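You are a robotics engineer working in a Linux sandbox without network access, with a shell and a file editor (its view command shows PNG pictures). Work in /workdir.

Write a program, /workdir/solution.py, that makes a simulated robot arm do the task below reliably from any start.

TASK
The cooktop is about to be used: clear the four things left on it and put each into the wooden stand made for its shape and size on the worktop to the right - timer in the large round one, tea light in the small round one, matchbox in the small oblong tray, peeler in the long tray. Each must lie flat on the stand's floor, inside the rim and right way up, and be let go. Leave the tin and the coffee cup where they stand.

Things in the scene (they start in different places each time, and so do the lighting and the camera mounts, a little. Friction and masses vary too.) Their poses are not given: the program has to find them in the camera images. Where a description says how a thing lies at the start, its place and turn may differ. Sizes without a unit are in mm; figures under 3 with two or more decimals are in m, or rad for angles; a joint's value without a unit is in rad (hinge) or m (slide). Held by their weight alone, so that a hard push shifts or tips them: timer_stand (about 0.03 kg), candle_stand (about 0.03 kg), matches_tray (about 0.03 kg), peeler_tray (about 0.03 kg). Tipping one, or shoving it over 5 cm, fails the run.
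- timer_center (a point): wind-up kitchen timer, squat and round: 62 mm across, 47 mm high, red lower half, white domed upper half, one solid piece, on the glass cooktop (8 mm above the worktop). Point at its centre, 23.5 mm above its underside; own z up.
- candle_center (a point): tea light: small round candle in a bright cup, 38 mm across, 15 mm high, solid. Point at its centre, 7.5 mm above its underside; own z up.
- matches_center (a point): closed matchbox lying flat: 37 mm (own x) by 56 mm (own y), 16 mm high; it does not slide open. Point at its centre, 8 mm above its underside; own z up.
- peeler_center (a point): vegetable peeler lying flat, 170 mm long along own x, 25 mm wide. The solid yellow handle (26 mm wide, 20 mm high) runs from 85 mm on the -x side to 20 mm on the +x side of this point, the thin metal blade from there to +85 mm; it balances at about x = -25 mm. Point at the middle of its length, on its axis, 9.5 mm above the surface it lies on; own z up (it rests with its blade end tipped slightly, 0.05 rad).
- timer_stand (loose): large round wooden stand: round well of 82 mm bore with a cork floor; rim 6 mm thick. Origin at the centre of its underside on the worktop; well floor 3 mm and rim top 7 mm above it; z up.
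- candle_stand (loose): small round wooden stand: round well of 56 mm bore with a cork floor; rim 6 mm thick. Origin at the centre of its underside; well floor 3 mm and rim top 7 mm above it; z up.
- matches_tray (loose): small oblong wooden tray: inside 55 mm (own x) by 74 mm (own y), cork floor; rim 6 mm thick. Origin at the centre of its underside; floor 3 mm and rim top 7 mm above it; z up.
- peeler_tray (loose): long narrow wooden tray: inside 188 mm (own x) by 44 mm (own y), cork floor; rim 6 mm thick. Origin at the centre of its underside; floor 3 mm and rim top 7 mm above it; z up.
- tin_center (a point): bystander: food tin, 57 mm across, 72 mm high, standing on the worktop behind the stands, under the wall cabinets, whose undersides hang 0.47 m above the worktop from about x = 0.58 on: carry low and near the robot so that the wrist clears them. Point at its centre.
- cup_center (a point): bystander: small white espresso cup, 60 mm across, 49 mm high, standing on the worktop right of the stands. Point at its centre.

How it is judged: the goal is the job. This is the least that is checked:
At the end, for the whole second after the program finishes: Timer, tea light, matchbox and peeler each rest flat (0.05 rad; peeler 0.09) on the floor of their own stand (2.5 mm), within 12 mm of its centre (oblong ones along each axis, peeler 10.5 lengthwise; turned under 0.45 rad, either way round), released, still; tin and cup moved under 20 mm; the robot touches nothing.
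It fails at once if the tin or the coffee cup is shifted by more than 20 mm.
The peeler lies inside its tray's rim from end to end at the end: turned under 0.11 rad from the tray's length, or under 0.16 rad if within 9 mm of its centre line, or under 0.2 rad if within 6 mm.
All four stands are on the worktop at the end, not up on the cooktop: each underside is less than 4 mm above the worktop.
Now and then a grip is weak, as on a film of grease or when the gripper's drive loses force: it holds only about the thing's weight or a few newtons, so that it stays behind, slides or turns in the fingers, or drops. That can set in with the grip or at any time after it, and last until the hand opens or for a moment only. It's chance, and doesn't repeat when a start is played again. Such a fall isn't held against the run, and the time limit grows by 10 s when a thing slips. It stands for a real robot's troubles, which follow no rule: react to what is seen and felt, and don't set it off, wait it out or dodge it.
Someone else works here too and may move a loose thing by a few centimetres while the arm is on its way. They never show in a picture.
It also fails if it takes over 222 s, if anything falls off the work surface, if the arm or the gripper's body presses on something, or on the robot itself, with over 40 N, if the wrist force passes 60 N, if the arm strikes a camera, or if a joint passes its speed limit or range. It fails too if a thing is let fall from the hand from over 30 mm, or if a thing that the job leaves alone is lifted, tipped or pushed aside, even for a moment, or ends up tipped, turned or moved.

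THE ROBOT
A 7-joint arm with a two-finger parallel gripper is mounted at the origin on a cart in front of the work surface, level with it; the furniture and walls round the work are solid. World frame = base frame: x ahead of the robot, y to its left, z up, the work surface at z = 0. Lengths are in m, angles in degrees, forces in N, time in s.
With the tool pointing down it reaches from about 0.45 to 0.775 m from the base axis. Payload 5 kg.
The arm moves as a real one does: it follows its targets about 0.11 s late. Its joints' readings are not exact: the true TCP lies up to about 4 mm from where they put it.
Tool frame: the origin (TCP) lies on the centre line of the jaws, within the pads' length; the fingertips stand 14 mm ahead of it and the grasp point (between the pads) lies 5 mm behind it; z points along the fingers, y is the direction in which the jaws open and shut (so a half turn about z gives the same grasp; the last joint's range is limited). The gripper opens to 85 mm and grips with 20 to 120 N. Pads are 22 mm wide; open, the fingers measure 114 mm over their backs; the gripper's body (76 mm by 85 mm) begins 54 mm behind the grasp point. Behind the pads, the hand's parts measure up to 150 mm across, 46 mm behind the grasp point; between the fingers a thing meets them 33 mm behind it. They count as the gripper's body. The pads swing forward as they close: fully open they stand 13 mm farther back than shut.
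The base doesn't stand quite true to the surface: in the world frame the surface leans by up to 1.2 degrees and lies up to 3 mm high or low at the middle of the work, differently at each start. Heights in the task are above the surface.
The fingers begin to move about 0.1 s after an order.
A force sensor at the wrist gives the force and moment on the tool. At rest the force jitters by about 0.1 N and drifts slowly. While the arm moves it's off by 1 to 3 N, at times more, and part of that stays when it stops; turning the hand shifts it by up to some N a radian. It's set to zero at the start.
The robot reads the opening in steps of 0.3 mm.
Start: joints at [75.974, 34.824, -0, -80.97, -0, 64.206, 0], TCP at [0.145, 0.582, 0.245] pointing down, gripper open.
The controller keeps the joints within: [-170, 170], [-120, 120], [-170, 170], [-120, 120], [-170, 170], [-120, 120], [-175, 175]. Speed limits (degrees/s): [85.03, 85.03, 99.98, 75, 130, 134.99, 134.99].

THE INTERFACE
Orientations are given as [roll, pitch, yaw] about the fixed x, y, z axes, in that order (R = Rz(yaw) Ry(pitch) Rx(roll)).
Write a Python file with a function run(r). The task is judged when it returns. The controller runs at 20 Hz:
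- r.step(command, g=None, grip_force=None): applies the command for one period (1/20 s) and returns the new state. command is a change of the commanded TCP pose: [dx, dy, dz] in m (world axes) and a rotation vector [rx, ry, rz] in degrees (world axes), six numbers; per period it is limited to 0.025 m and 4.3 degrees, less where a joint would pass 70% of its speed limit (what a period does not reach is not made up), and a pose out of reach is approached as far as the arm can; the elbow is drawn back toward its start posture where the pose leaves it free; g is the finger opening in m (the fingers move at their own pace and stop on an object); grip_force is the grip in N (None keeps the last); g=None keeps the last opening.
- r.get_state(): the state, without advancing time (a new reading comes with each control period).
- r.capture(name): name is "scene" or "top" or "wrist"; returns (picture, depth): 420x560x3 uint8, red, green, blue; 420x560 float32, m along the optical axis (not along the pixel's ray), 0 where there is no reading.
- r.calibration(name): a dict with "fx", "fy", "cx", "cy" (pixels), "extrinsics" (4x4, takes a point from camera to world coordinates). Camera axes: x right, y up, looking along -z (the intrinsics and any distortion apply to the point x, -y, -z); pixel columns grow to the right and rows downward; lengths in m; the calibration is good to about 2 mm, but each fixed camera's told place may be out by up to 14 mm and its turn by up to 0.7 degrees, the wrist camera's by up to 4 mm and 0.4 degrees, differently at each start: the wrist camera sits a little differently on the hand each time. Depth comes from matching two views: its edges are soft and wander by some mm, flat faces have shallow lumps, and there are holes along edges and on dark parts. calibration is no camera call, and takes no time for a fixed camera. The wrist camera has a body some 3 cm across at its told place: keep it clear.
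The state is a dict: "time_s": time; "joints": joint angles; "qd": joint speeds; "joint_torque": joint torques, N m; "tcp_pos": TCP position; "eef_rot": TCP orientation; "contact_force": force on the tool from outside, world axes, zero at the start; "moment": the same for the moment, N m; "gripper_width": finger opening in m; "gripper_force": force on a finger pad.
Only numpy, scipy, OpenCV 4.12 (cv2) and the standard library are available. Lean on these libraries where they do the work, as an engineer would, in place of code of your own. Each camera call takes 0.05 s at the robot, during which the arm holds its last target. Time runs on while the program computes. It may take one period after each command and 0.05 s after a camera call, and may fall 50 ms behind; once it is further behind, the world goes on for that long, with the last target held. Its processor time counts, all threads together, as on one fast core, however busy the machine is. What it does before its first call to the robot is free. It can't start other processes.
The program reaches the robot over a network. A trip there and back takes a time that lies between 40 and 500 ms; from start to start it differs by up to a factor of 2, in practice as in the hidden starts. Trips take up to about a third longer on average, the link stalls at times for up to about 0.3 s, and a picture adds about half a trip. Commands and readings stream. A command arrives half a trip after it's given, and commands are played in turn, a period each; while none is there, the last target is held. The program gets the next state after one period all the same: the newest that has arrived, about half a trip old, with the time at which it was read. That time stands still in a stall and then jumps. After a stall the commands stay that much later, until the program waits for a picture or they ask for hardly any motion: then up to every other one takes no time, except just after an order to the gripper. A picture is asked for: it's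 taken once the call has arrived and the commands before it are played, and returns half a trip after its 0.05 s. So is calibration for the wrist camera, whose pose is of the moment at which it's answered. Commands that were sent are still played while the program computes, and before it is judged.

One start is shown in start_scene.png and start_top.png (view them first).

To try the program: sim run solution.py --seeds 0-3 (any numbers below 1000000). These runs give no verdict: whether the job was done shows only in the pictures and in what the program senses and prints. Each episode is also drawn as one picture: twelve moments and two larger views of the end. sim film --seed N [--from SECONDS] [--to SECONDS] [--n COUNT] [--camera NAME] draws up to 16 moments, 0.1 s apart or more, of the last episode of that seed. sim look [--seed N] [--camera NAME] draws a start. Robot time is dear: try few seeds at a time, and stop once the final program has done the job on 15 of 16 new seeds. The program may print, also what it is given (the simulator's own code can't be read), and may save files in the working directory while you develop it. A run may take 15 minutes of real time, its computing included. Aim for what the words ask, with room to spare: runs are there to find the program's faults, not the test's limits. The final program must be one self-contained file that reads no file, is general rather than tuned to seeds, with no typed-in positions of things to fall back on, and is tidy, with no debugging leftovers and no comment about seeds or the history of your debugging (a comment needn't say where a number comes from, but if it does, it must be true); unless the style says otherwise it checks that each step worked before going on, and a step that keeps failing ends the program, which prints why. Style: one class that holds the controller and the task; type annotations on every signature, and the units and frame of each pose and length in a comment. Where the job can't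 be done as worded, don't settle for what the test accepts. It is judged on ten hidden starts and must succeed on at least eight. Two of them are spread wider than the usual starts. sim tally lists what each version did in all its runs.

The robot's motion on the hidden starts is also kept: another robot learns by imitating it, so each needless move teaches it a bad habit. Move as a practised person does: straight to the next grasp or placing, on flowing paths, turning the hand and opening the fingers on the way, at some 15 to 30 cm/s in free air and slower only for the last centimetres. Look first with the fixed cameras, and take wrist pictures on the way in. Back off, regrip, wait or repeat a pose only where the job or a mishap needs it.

View /workdir/start_scene.png

View /workdir/start_top.png

```bash
cd /workdir; ls -la; sim --help; sim run --help; sim look --help; sim film --help; nproc; python3 -V
```

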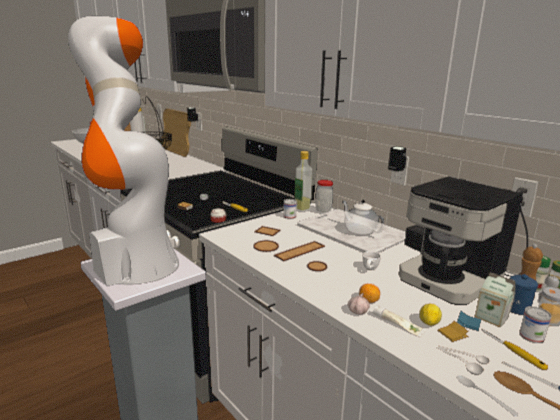

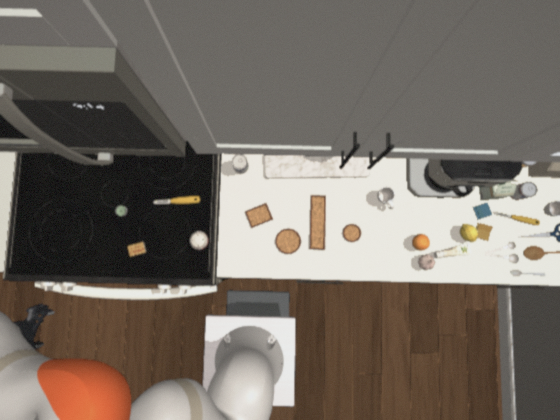

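```text
total 744
drwxr-xr-x  3 agent agent   4096 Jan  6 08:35 .
drwxr-xr-x 23 root  root    4096 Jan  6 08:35 ..
drwxr-xr-x  2 agent agent   4096 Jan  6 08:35 pics
-rw-r--r--  1 agent agent 409399 Jan  1  1970 start_scene.png
-rw-r--r--  1 agent agent 338982 Jan  1  1970 start_top.png
usage: sim [-h] {run,look,film,tally} ...

positional arguments:
  {run,look,film,tally}

options:
  -h, --help            show this help message and exit
usage: sim run [-h] [--seeds SEEDS] [--film] program

positional arguments:
  program

options:
  -h, --help     show this help message and exit
  --seeds SEEDS
  --film
usage: sim look [-h] [--seed SEED] [--camera CAMERA]

options:
  -h, --help       show this help message and exit
  --seed SEED
  --camera CAMERA
usage: sim film [-h] [--seed SEED] [--from START] [--to STOP] [--n N]
                [--camera CAMERA]

options:
  -h, --help       show this help message and exit
  --seed SEED
  --from START
  --to STOP
  --n N
  --camera CAMERA
4
Python 3.13.15
```

```bash
cd /workdir; mkdir -p d; cat > probe.py <<'E'
import numpy as np, pickle, time, os, glob
def run(r):
    out={}
    s=r.get_state(); print(s)
    for n in ['top','scene','wrist']:
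        c=r.calibration(n); im,d=r.capture(n); out[n]=(im,d,c); print(n,c,r.get_state()['time_s'])
    out['s']=r.get_state()
    for i in range(5): print(r.step([0]*6)['time_s'])
    k=int(abs(out['top'][2]['extrinsics'][0][3])*1e7)%100000
    pickle.dump(out,open(f'/workdir/d/p_{k}.pkl','wb')); print(k)
E
sim run probe.py --seeds 0-3; ls d pics; sim tally
```

```text
seed 0: ran (3.61 s)
  peaks (forces smoothed over 0.04 s; joint_speed as a share of its limit): {'wrist_N': 0.02, 'joint_speed': 0.0}
  printed:
    {'time_s': 0.0, 'joints': array([ 7.59724900e+01,  3.48234243e+01,  3.29507819e-03, -8.09697137e+01,
            1.16833934e-06,  6.42011809e+01,  3.25188690e-03]), 'qd': array([-0.06151248, -0.04173749, -0.01678928, -0.01344279,  0.00430239,
            0.09553187,  0.00834252]), 'joint_torque': array([-2.27395948e-01, -5.87360374e+01, -5.22447042e-01,  2.37288187e+01,
           -6.44439859e-01,  3.73043953e-02,  2.87632357e-02]), 'tcp_pos': array([0.14540571, 0.58213227, 0.24533534]), 'eef_rot': array([-1.79998117e+02, -5.68100727e-03,  7.59719424e+01]), 'contact_force': array([0., 0., 0.]), 'moment': array([-0.00136607, -0.00088362, -0.00205479]), 'gripper_force': 0.0, 'gripper_width': 0.08552599999999999}
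    top {'fx': 375.76055058553953, 'fy': 375.76055058553953, 'cx': 270.5279009742438, 'cy': 217.07246794601716, 'extrinsics': array([[-0.00303864,  0.99313791, -0.11690965,  0.37425506],
           [-0.99994725, -0.00416473, -0.00938906, -0.04621589],
           [-0.00981153,  0.11687495,  0.99309817,  1.36569341],
           [ 0.        ,  0.        ,  0.        ,  1.        ]])} 0.3583
    scene {'fx': 425.4967309693552, 'fy': 425.4967309693552, 'cx': 272.73227226667285, 'cy': 216.98663372205644, 'extrinsics': array([[ 0.77540336,  0.24923907, -0.58019782, -0.45215209],
           [-0.62994849,  0.24164953, -0.73808563, -1.28277602],
           [-0.04375525,  0.93780882,  0.34438364,  0.63110948],
           [ 0.        ,  0.        ,  0.        ,  1.        ]])} 0.8833
    wrist {'fx': 358.44202618969683, 'fy': 358.44202618969683, 'cx': 278.95847444831503, 'cy': 205.09089857826496, 'extrinsics': array([[ 9.70059078e-01,  2.34594881e-01,  6.28540167e-02,
             1.62865867e-01],
           [-2.42868849e-01,  9.36659623e-01,  2.52355845e-01,
             6.45235118e-01],
           [ 3.28569869e-04, -2.60065361e-01,  9.65590959e-01,
             3.73398225e-01],
           [ 0.00000000e+00,  0.00000000e+00,  0.00000000e+00,
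             1.00000000e+00]])} 1.7333
    1.7833
    1.8167
    1.8667
    1.95
    2.0
    42550
seed 1: ran (4.03 s)
  peaks (forces smoothed over 0.04 s; joint_speed as a share of its limit): {'wrist_N': 0.03, 'joint_speed': 0.0}
  printed:
    {'time_s': 0.0, 'joints': array([ 7.59745743e+01,  3.48253328e+01,  3.89203453e-04, -8.09718006e+01,
            5.87976454e-04,  6.42066933e+01, -8.74200483e-04]), 'qd': array([-0.04762812,  0.01697131,  0.0624045 ,  0.09193589,  0.01179044,
            0.0918923 ,  0.02752934]), 'joint_torque': array([-9.72319946e-01, -5.81485257e+01, -8.53159940e-01,  2.39906970e+01,
           -6.53541858e-01,  5.57577334e-03,  2.83433798e-02]), 'tcp_pos': array([0.1453978 , 0.58208476, 0.24530223]), 'eef_rot': array([-1.79999248e+02,  3.82673552e-03,  7.59755122e+01]), 'contact_force': array([0., 0., 0.]), 'moment': array([ 0.00202768, -0.00463924,  0.00137257]), 'gripper_force': 0.0, 'gripper_width': 0.08552599999999999}
    top {'fx': 375.76055058553953, 'fy': 375.76055058553953, 'cx': 270.5279009742438, 'cy': 217.07246794601716, 'extrinsics': array([[-1.89427089e-02,  9.96851837e-01, -7.69908322e-02,
             3.86069383e-01],
           [-9.99820067e-01, -1.88091852e-02,  2.45911938e-03,
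            -3.72030603e-02],
           [ 1.00324285e-03,  7.70235614e-02,  9.97028768e-01,
             1.35418465e+00],
           [ 0.00000000e+00,  0.00000000e+00,  0.00000000e+00,
             1.00000000e+00]])} 0.4417
    scene {'fx': 425.4967309693552, 'fy': 425.4967309693552, 'cx': 272.73227226667285, 'cy': 216.98663372205644, 'extrinsics': array([[ 0.78138982,  0.2379818 , -0.57688354, -0.42205635],
           [-0.62381889,  0.27309374, -0.73230445, -1.25425008],
           [-0.01673184,  0.93208609,  0.36185021,  0.65357572],
           [ 0.        ,  0.        ,  0.        ,  1.        ]])} 0.9667
    wrist {'fx': 358.44202618969683, 'fy': 358.44202618969683, 'cx': 278.95847444831503, 'cy': 205.09089857826496, 'extrinsics': array([[ 9.70059041e-01,  2.34595032e-01,  6.28540210e-02,
             1.62863949e-01],
           [-2.42868996e-01,  9.36659625e-01,  2.52355695e-01,
             6.45235860e-01],
           [ 3.28568714e-04, -2.60065217e-01,  9.65590998e-01,
             3.73397863e-01],
           [ 0.00000000e+00,  0.00000000e+00,  0.00000000e+00,
             1.00000000e+00]])} 2.0
    2.05
    2.1
    2.225
    2.2667
    2.3167
    60693
seed 2: ran (4.38 s)
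  peaks (forces smoothed over 0.04 s; joint_speed as a share of its limit): {'wrist_N': 0.03, 'joint_speed': 0.0}
  printed:
    {'time_s': 0.0, 'joints': array([ 7.59773723e+01,  3.48254080e+01,  1.73354100e-03, -8.09699146e+01,
           -1.68544181e-03,  6.42083626e+01,  5.12572037e-04]), 'qd': array([ 0.0282629 ,  0.03058417,  0.03735374, -0.00397202,  0.01141207,
            0.02784435,  0.01168201]), 'joint_torque': array([-4.65841356e-02, -5.88574534e+01, -4.70425936e-01,  2.36758689e+01,
           -6.26994489e-01,  4.96505080e-02, -5.00880261e-03]), 'tcp_pos': array([0.14536818, 0.58209902, 0.2453133 ]), 'eef_rot': array([1.79999472e+02, 3.68518373e-03, 7.59790161e+01]), 'contact_force': array([0., 0., 0.]), 'moment': array([ 0.00051066,  0.00266417, -0.00145101]), 'gripper_force': 0.0, 'gripper_width': 0.08552599999999999}
    top {'fx': 375.76055058553953, 'fy': 375.76055058553953, 'cx': 270.5279009742438, 'cy': 217.07246794601716, 'extrinsics': array([[-0.03047885,  0.99215358, -0.12125308,  0.35206177],
           [-0.99928632, -0.03295428, -0.01846233, -0.06931181],
           [-0.02231328,  0.12060383,  0.99244992,  1.38852492],
           [ 0.        ,  0.        ,  0.        ,  1.        ]])} 0.4333
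    scene {'fx': 425.4967309693552, 'fy': 425.4967309693552, 'cx': 272.73227226667285, 'cy': 216.98663372205644, 'extrinsics': array([[ 0.78347821,  0.21688476, -0.58234259, -0.46183025],
           [-0.62139105,  0.26450475, -0.73750281, -1.27829745],
           [-0.00592075,  0.93967986,  0.34200396,  0.62142019],
           [ 0.        ,  0.        ,  0.        ,  1.        ]])} 1.15
    wrist {'fx': 358.44202618969683, 'fy': 358.44202618969683, 'cx': 278.95847444831503, 'cy': 205.09089857826496, 'extrinsics': array([[ 9.70059146e-01,  2.34594611e-01,  6.28539646e-02,
             1.62861891e-01],
           [-2.42868575e-01,  9.36659768e-01,  2.52355573e-01,
             6.45235806e-01],
           [ 3.28477538e-04, -2.60065084e-01,  9.65591034e-01,
             3.73397722e-01],
           [ 0.00000000e+00,  0.00000000e+00,  0.00000000e+00,
             1.00000000e+00]])} 2.375
    2.425
    2.475
    2.5333
    2.5833
    2.6333
    20617
seed 3: ran (4.4 s)
  peaks (forces smoothed over 0.04 s; joint_speed as a share of its limit): {'wrist_N': 0.02, 'joint_speed': 0.0}
  printed:
    {'time_s': 0.0, 'joints': array([ 7.59753533e+01,  3.48250325e+01, -3.57241975e-04, -8.09701489e+01,
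            3.39624449e-03,  6.42056038e+01,  1.17209955e-03]), 'qd': array([ 0.0042544 ,  0.02624465, -0.00294871, -0.02344495, -0.01216976,
           -0.03065651,  0.00794639]), 'joint_torque': array([ 1.02647171e+00, -5.86984237e+01,  4.40772572e-02,  2.36994310e+01,
           -5.84602676e-01,  5.69305544e-02,  3.48324716e-02]), 'tcp_pos': array([0.14538939, 0.58210672, 0.24531576]), 'eef_rot': array([-1.79997146e+02,  7.85324443e-04,  7.59724101e+01]), 'contact_force': array([0., 0., 0.]), 'moment': array([-0.00134951, -0.00187606, -0.00286883]), 'gripper_force': 0.0, 'gripper_width': 0.08552599999999999}
    top {'fx': 375.76055058553953, 'fy': 375.76055058553953, 'cx': 270.5279009742438, 'cy': 217.07246794601716, 'extrinsics': array([[-0.01209975,  0.99263748, -0.12051735,  0.3438638 ],
           [-0.99991246, -0.01265668, -0.0038568 , -0.05791111],
           [-0.00535375,  0.12046014,  0.99270373,  1.37754871],
           [ 0.        ,  0.        ,  0.        ,  1.        ]])} 0.4917
    scene {'fx': 425.4967309693552, 'fy': 425.4967309693552, 'cx': 272.73227226667285, 'cy': 216.98663372205644, 'extrinsics': array([[ 0.79546347,  0.17659373, -0.57970037, -0.46000115],
           [-0.60469709,  0.29403713, -0.74019159, -1.25969068],
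           [ 0.03974024,  0.9393385 ,  0.34068151,  0.61872277],
           [ 0.        ,  0.        ,  0.        ,  1.        ]])} 1.1167
    wrist {'fx': 358.44202618969683, 'fy': 358.44202618969683, 'cx': 278.95847444831503, 'cy': 205.09089857826496, 'extrinsics': array([[ 9.70059138e-01,  2.34594639e-01,  6.28539977e-02,
             1.62864816e-01],
           [-2.42868610e-01,  9.36659678e-01,  2.52355872e-01,
             6.45235823e-01],
           [ 3.28529264e-04, -2.60065382e-01,  9.65590953e-01,
             3.73397998e-01],
           [ 0.00000000e+00,  0.00000000e+00,  0.00000000e+00,
             1.00000000e+00]])} 2.4333
    2.4833
    2.5167
    2.5667
    2.6167
    2.6417
    38637
seed 0 drawn, picture: /workdir/pics/film_4_0.png
seed 1 drawn, picture: /workdir/pics/film_4_1.png
seed 2 drawn, picture: /workdir/pics/film_4_2.png
seed 3 drawn, picture: /workdir/pics/film_4_3.png
4 run
d:
p_20617.pkl
p_38637.pkl
p_42550.pkl
p_60693.pkl

pics:
film_4_0.png
film_4_1.png
film_4_2.png
film_4_3.png
version 1, probe.py: 4 runs, on seeds 0-3; peak wrist force 0 N, highest fall 0 mm, largest shift of a thing to be left alone 0 mm
The program as it stands hasn't run.
```

```bash
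cd /workdir; cat > v.py <<'E'
import pickle,glob,numpy as np,cv2
fs=['42550','60693','20617','38637']
rows=[];rows2=[]
for f in fs:
    o=pickle.load(open(f'd/p_{f}.pkl','rb'))
    im,d,c=o['top']
    v,u=np.mgrid[:420,:560]
    P=np.stack([(u-c['cx'])/c['fx']*d,-(v-c['cy'])/c['fy']*d,-d],-1)@c['extrinsics'][:3,:3].T+c['extrinsics'][:3,3]
    z=cv2.applyColorMap(np.clip((P[...,2]+.02)/.08*255,0,255).astype(np.uint8),cv2.COLORMAP_JET); z[d==0]=0
    a=np.vstack([im[130:310,:440,::-1],z[130:310,:440]])
    rows.append(cv2.resize(a,None,fx=2,fy=2,interpolation=cv2.INTER_CUBIC))
    im,d,c=o['wrist']
    z=cv2.applyColorMap(np.clip(d/.5*255,0,255).astype(np.uint8),cv2.COLORMAP_JET); z[d==0]=0
    rows2.append(np.vstack([im[...,::-1],z]))
cv2.imwrite('d/a.png',np.vstack([np.hstack(rows[:2]),np.hstack(rows[2:])]))
cv2.imwrite('d/b.png',np.hstack(rows2[:3]))
E
python3 v.py
```

View /workdir/d/a.png

View /workdir/d/b.png

View /workdir/pics/film_4_0.png

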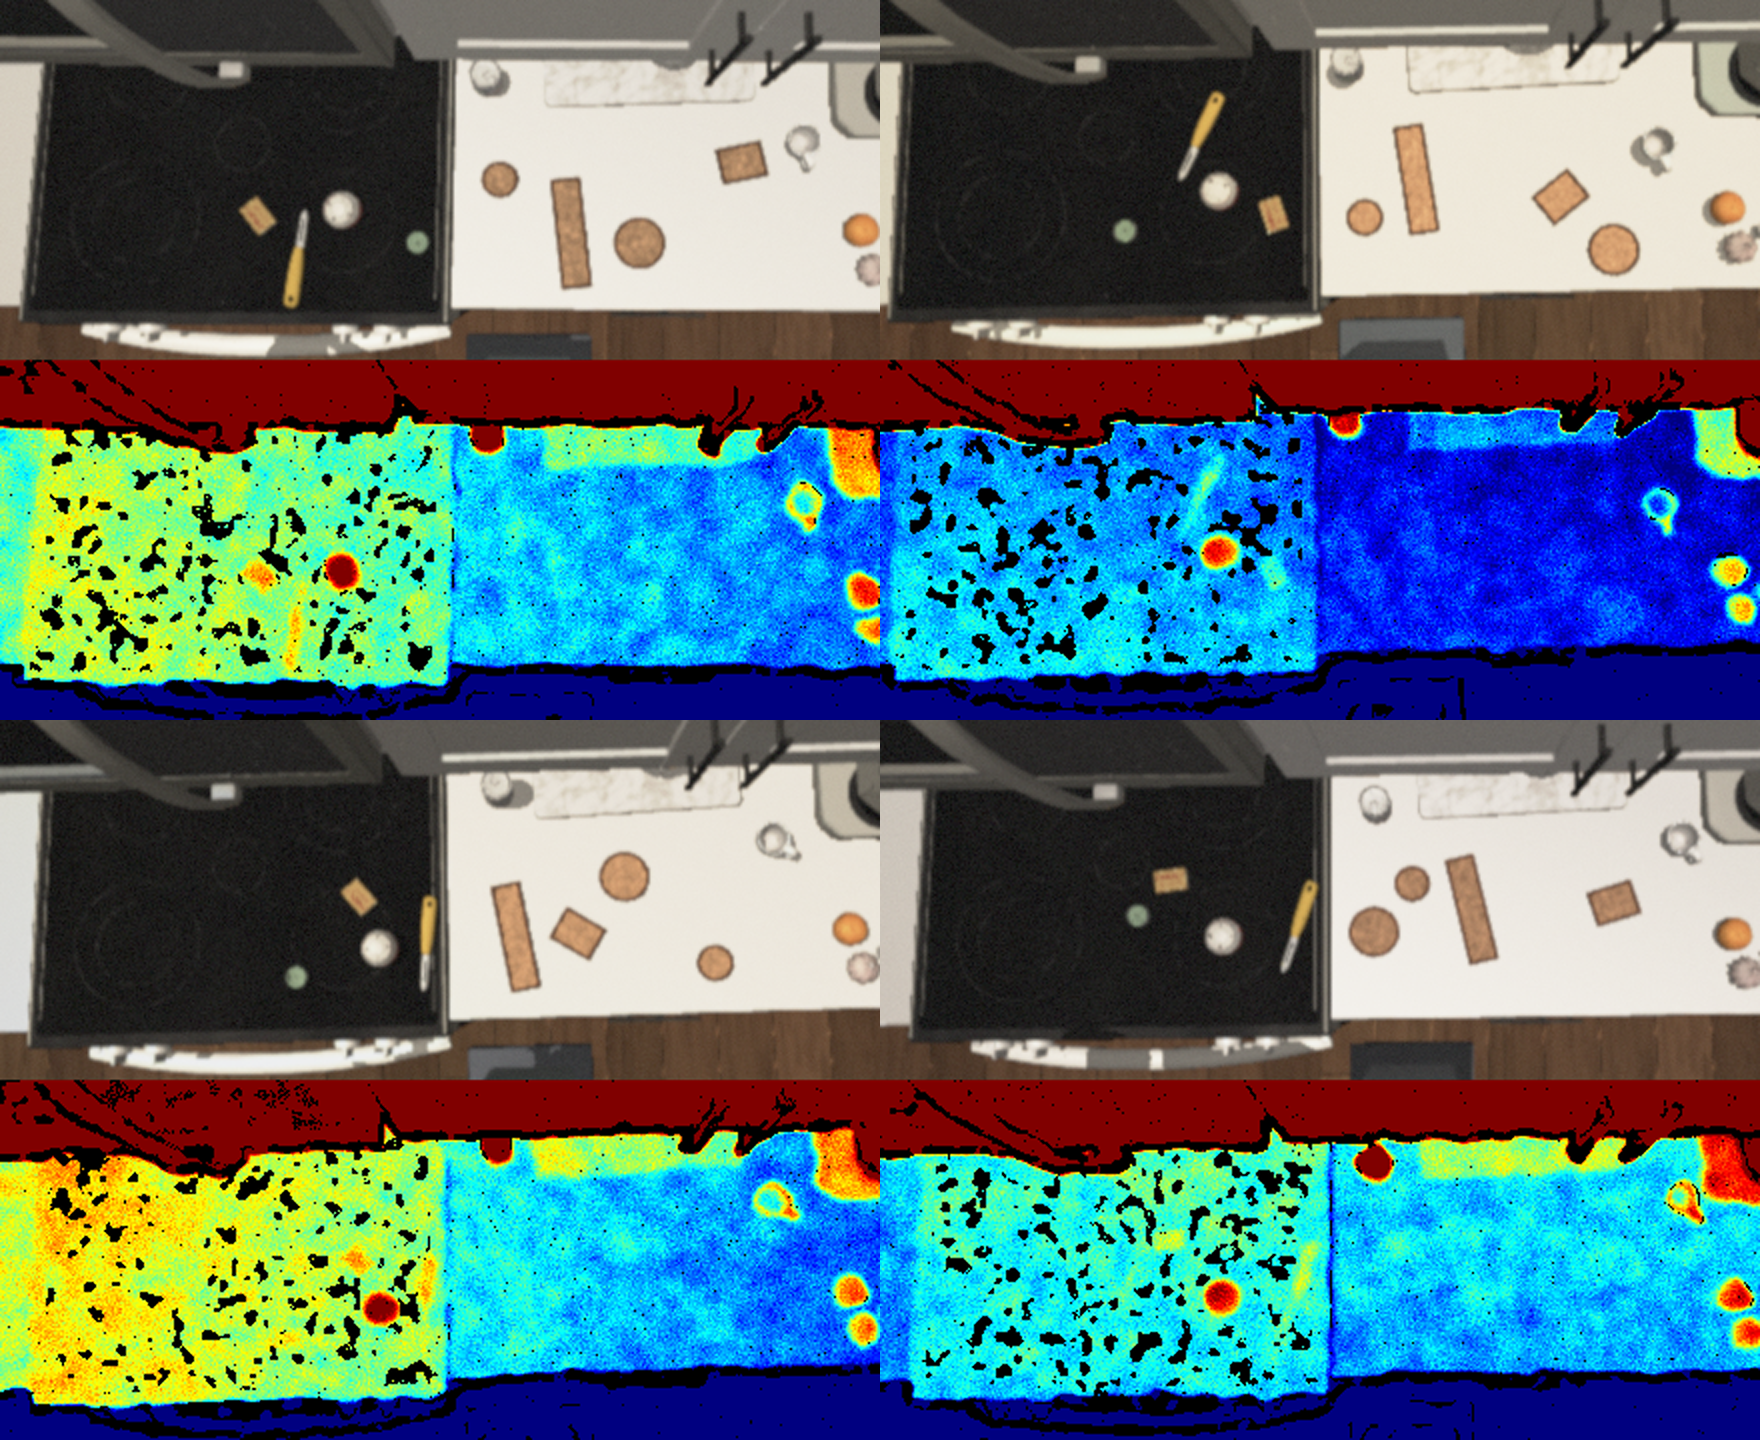

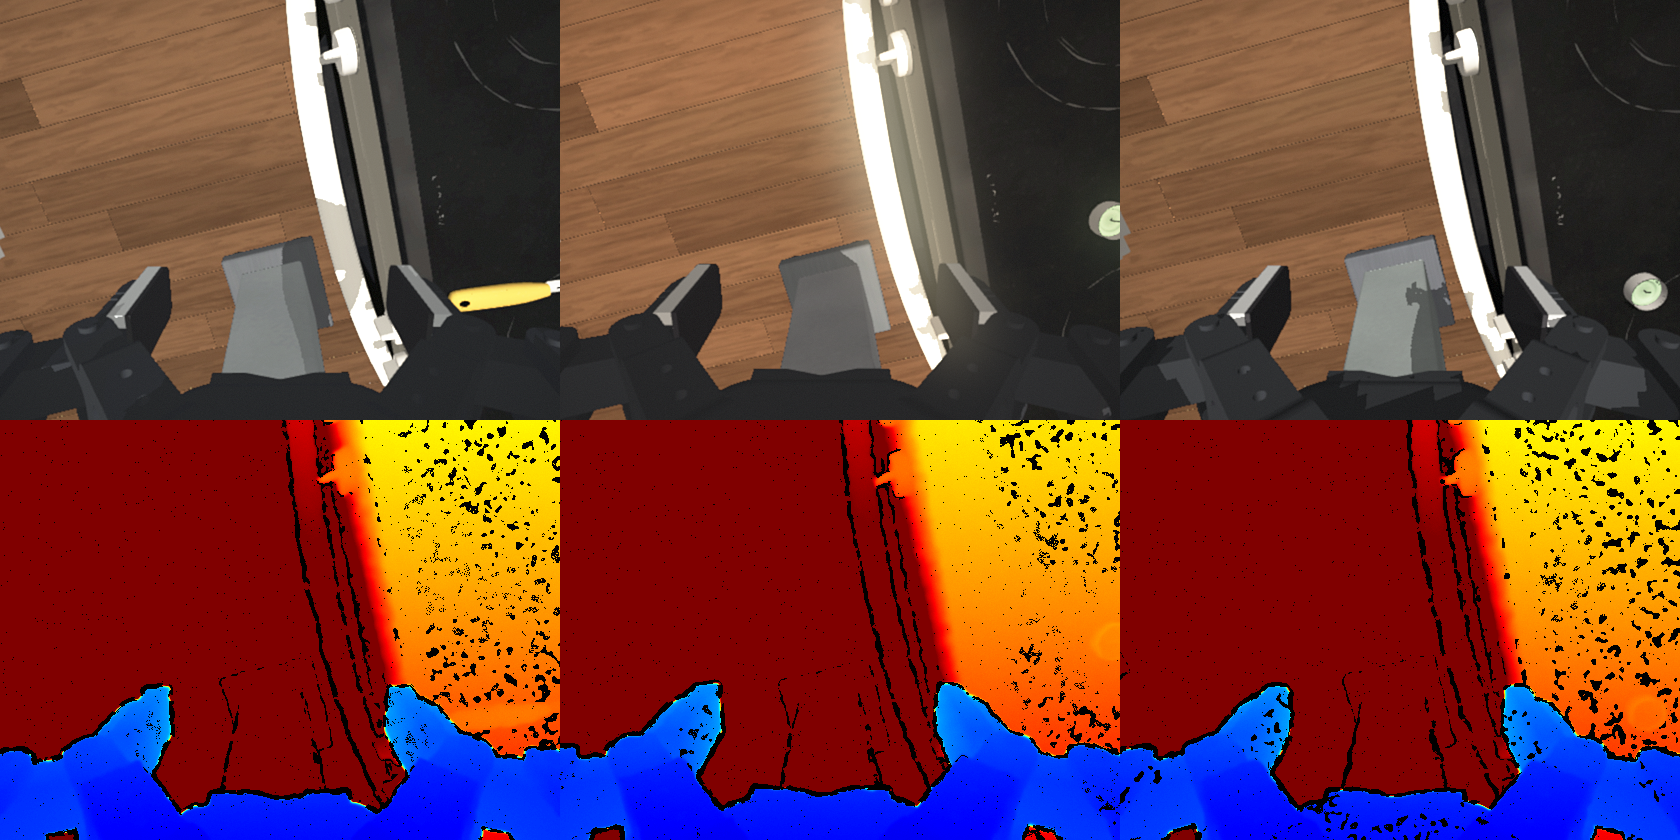

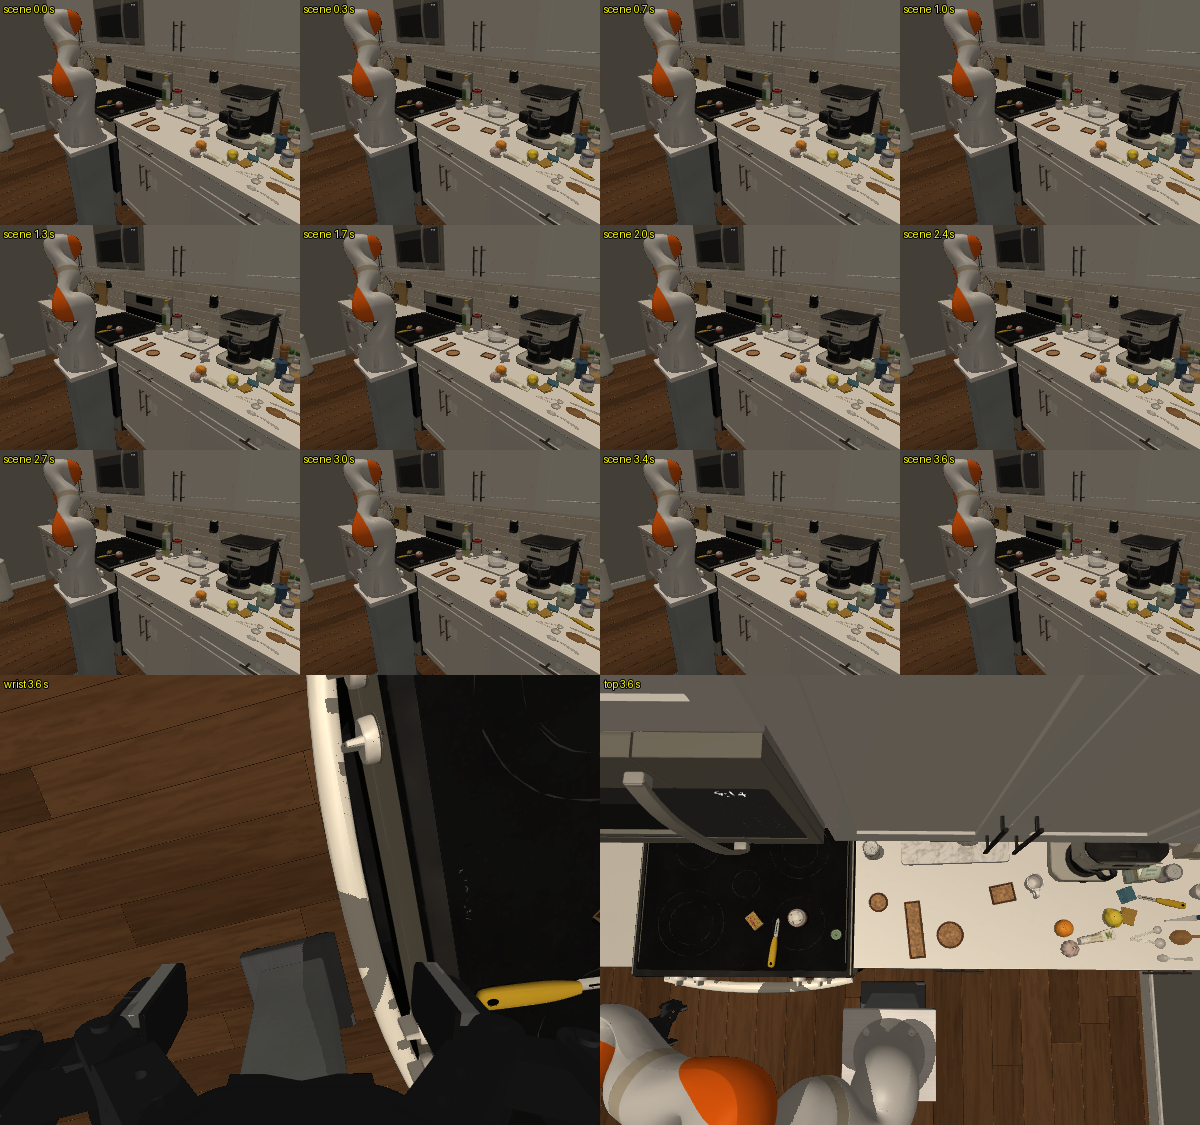

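```bash
cd /workdir; cat > v2.py <<'E'
import pickle,glob,numpy as np,cv2
from scipy.spatial.transform import Rotation as Ro
fs=['42550','60693','20617','38637']
def cloud(im,d,c):
    v,u=np.mgrid[:420,:560]
    return np.stack([(u-c['cx'])/c['fx']*d,-(v-c['cy'])/c['fy']*d,-d],-1)@c['extrinsics'][:3,:3].T+c['extrinsics'][:3,3]
rows=[]
for f in fs:
    o=pickle.load(open(f'd/p_{f}.pkl','rb'))
    im,d,c=o['top']
    X,Y=np.meshgrid(np.arange(.85,.2,-.0018),np.arange(.9,-.7,-.0018),indexing='ij')
    P=(np.stack([X,Y,0*X],-1)-c['extrinsics'][:3,3])@c['extrinsics'][:3,:3]
    u=c['cx']+c['fx']*P[...,0]/-P[...,2]; v=c['cy']-c['fy']*P[...,1]/-P[...,2]
    a=cv2.remap(im[...,::-1].copy(),u.astype('f4'),v.astype('f4'),cv2.INTER_CUBIC)
    for x in np.arange(.2,.85,.1):
        r=int((.85-x)/.0018); cv2.line(a,(0,r),(2000,r),(0,160,0),1); cv2.putText(a,f'{x:.1f}',(0,r),0,.4,(0,0,255))
    for y in np.arange(-.7,.9,.1):
        r=int((.9-y)/.0018); cv2.line(a,(r,0),(r,2000),(0,160,0),1); cv2.putText(a,f'{y:.1f}',(r,12),0,.4,(0,0,255))
    rows.append(a)
    s=o['s'];T=np.eye(4);T[:3,:3]=Ro.from_euler('xyz',s['eef_rot'],degrees=True).as_matrix();T[:3,3]=s['tcp_pos']
    print(np.round(np.linalg.inv(T)@o['wrist'][2]['extrinsics'],4))
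cv2.imwrite('d/a.png',np.vstack([np.hstack(rows[:2]),np.hstack(rows[2:])]))
o=pickle.load(open(f'd/p_{fs[0]}.pkl','rb'))
P=np.concatenate([cloud(*o[n])[o[n][1]>0] for n in('top','scene')]);C=np.concatenate([o[n][0][o[n][1]>0] for n in('top','scene')])
out=[]
for y0,y1 in[(.1,.25),(.25,.7),(-.5,.08)]:
    a=np.full((600,600,3),255,np.uint8);m=(P[:,1]>y0)&(P[:,1]<y1)&(P[:,0]>-.1)&(P[:,0]<1.09)&(P[:,2]>-.1)&(P[:,2]<1.09)
    a[599-((P[m,2]+.1)*500).astype(int),((P[m,0]+.1)*500).astype(int)]=C[m][:,::-1]*.7
    for k in range(12):
        cv2.line(a,(k*50,0),(k*50,600),(200,220,200));cv2.line(a,(0,k*50),(600,k*50),(200,220,200));cv2.putText(a,f'{k/10-.1:.1f}',(k*50,595),0,.4,(0,0,255));cv2.putText(a,f'{k/10-.1:.1f}',(0,599-k*50),0,.4,(0,0,255))
    out.append(a)
cv2.imwrite('d/b.png',np.hstack(out))
E
python3 v2.py
```

View /workdir/d/a.png

View /workdir/d/b.png

```text
[[-5.000e-04  9.656e-01  2.601e-01  6.550e-02]
 [ 1.000e+00  6.000e-04 -2.000e-04  1.600e-03]
 [-4.000e-04  2.601e-01 -9.656e-01 -1.281e-01]
 [ 0.000e+00  0.000e+00  0.000e+00  1.000e+00]]
[[-6.000e-04  9.656e-01  2.601e-01  6.550e-02]
 [ 1.000e+00  6.000e-04 -2.000e-04  1.600e-03]
 [-3.000e-04  2.601e-01 -9.656e-01 -1.281e-01]
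 [ 0.000e+00  0.000e+00  0.000e+00  1.000e+00]]
[[-5.000e-04  9.656e-01  2.600e-01  6.550e-02]
 [ 1.000e+00  6.000e-04 -2.000e-04  1.600e-03]
 [-3.000e-04  2.600e-01 -9.656e-01 -1.281e-01]
 [ 0.000e+00  0.000e+00  0.000e+00  1.000e+00]]
[[-4.000e-04  9.656e-01  2.601e-01  6.550e-02]
 [ 1.000e+00  5.000e-04 -2.000e-04  1.600e-03]
 [-3.000e-04  2.601e-01 -9.656e-01 -1.280e-01]
 [ 0.000e+00  0.000e+00  0.000e+00  1.000e+00]]
```

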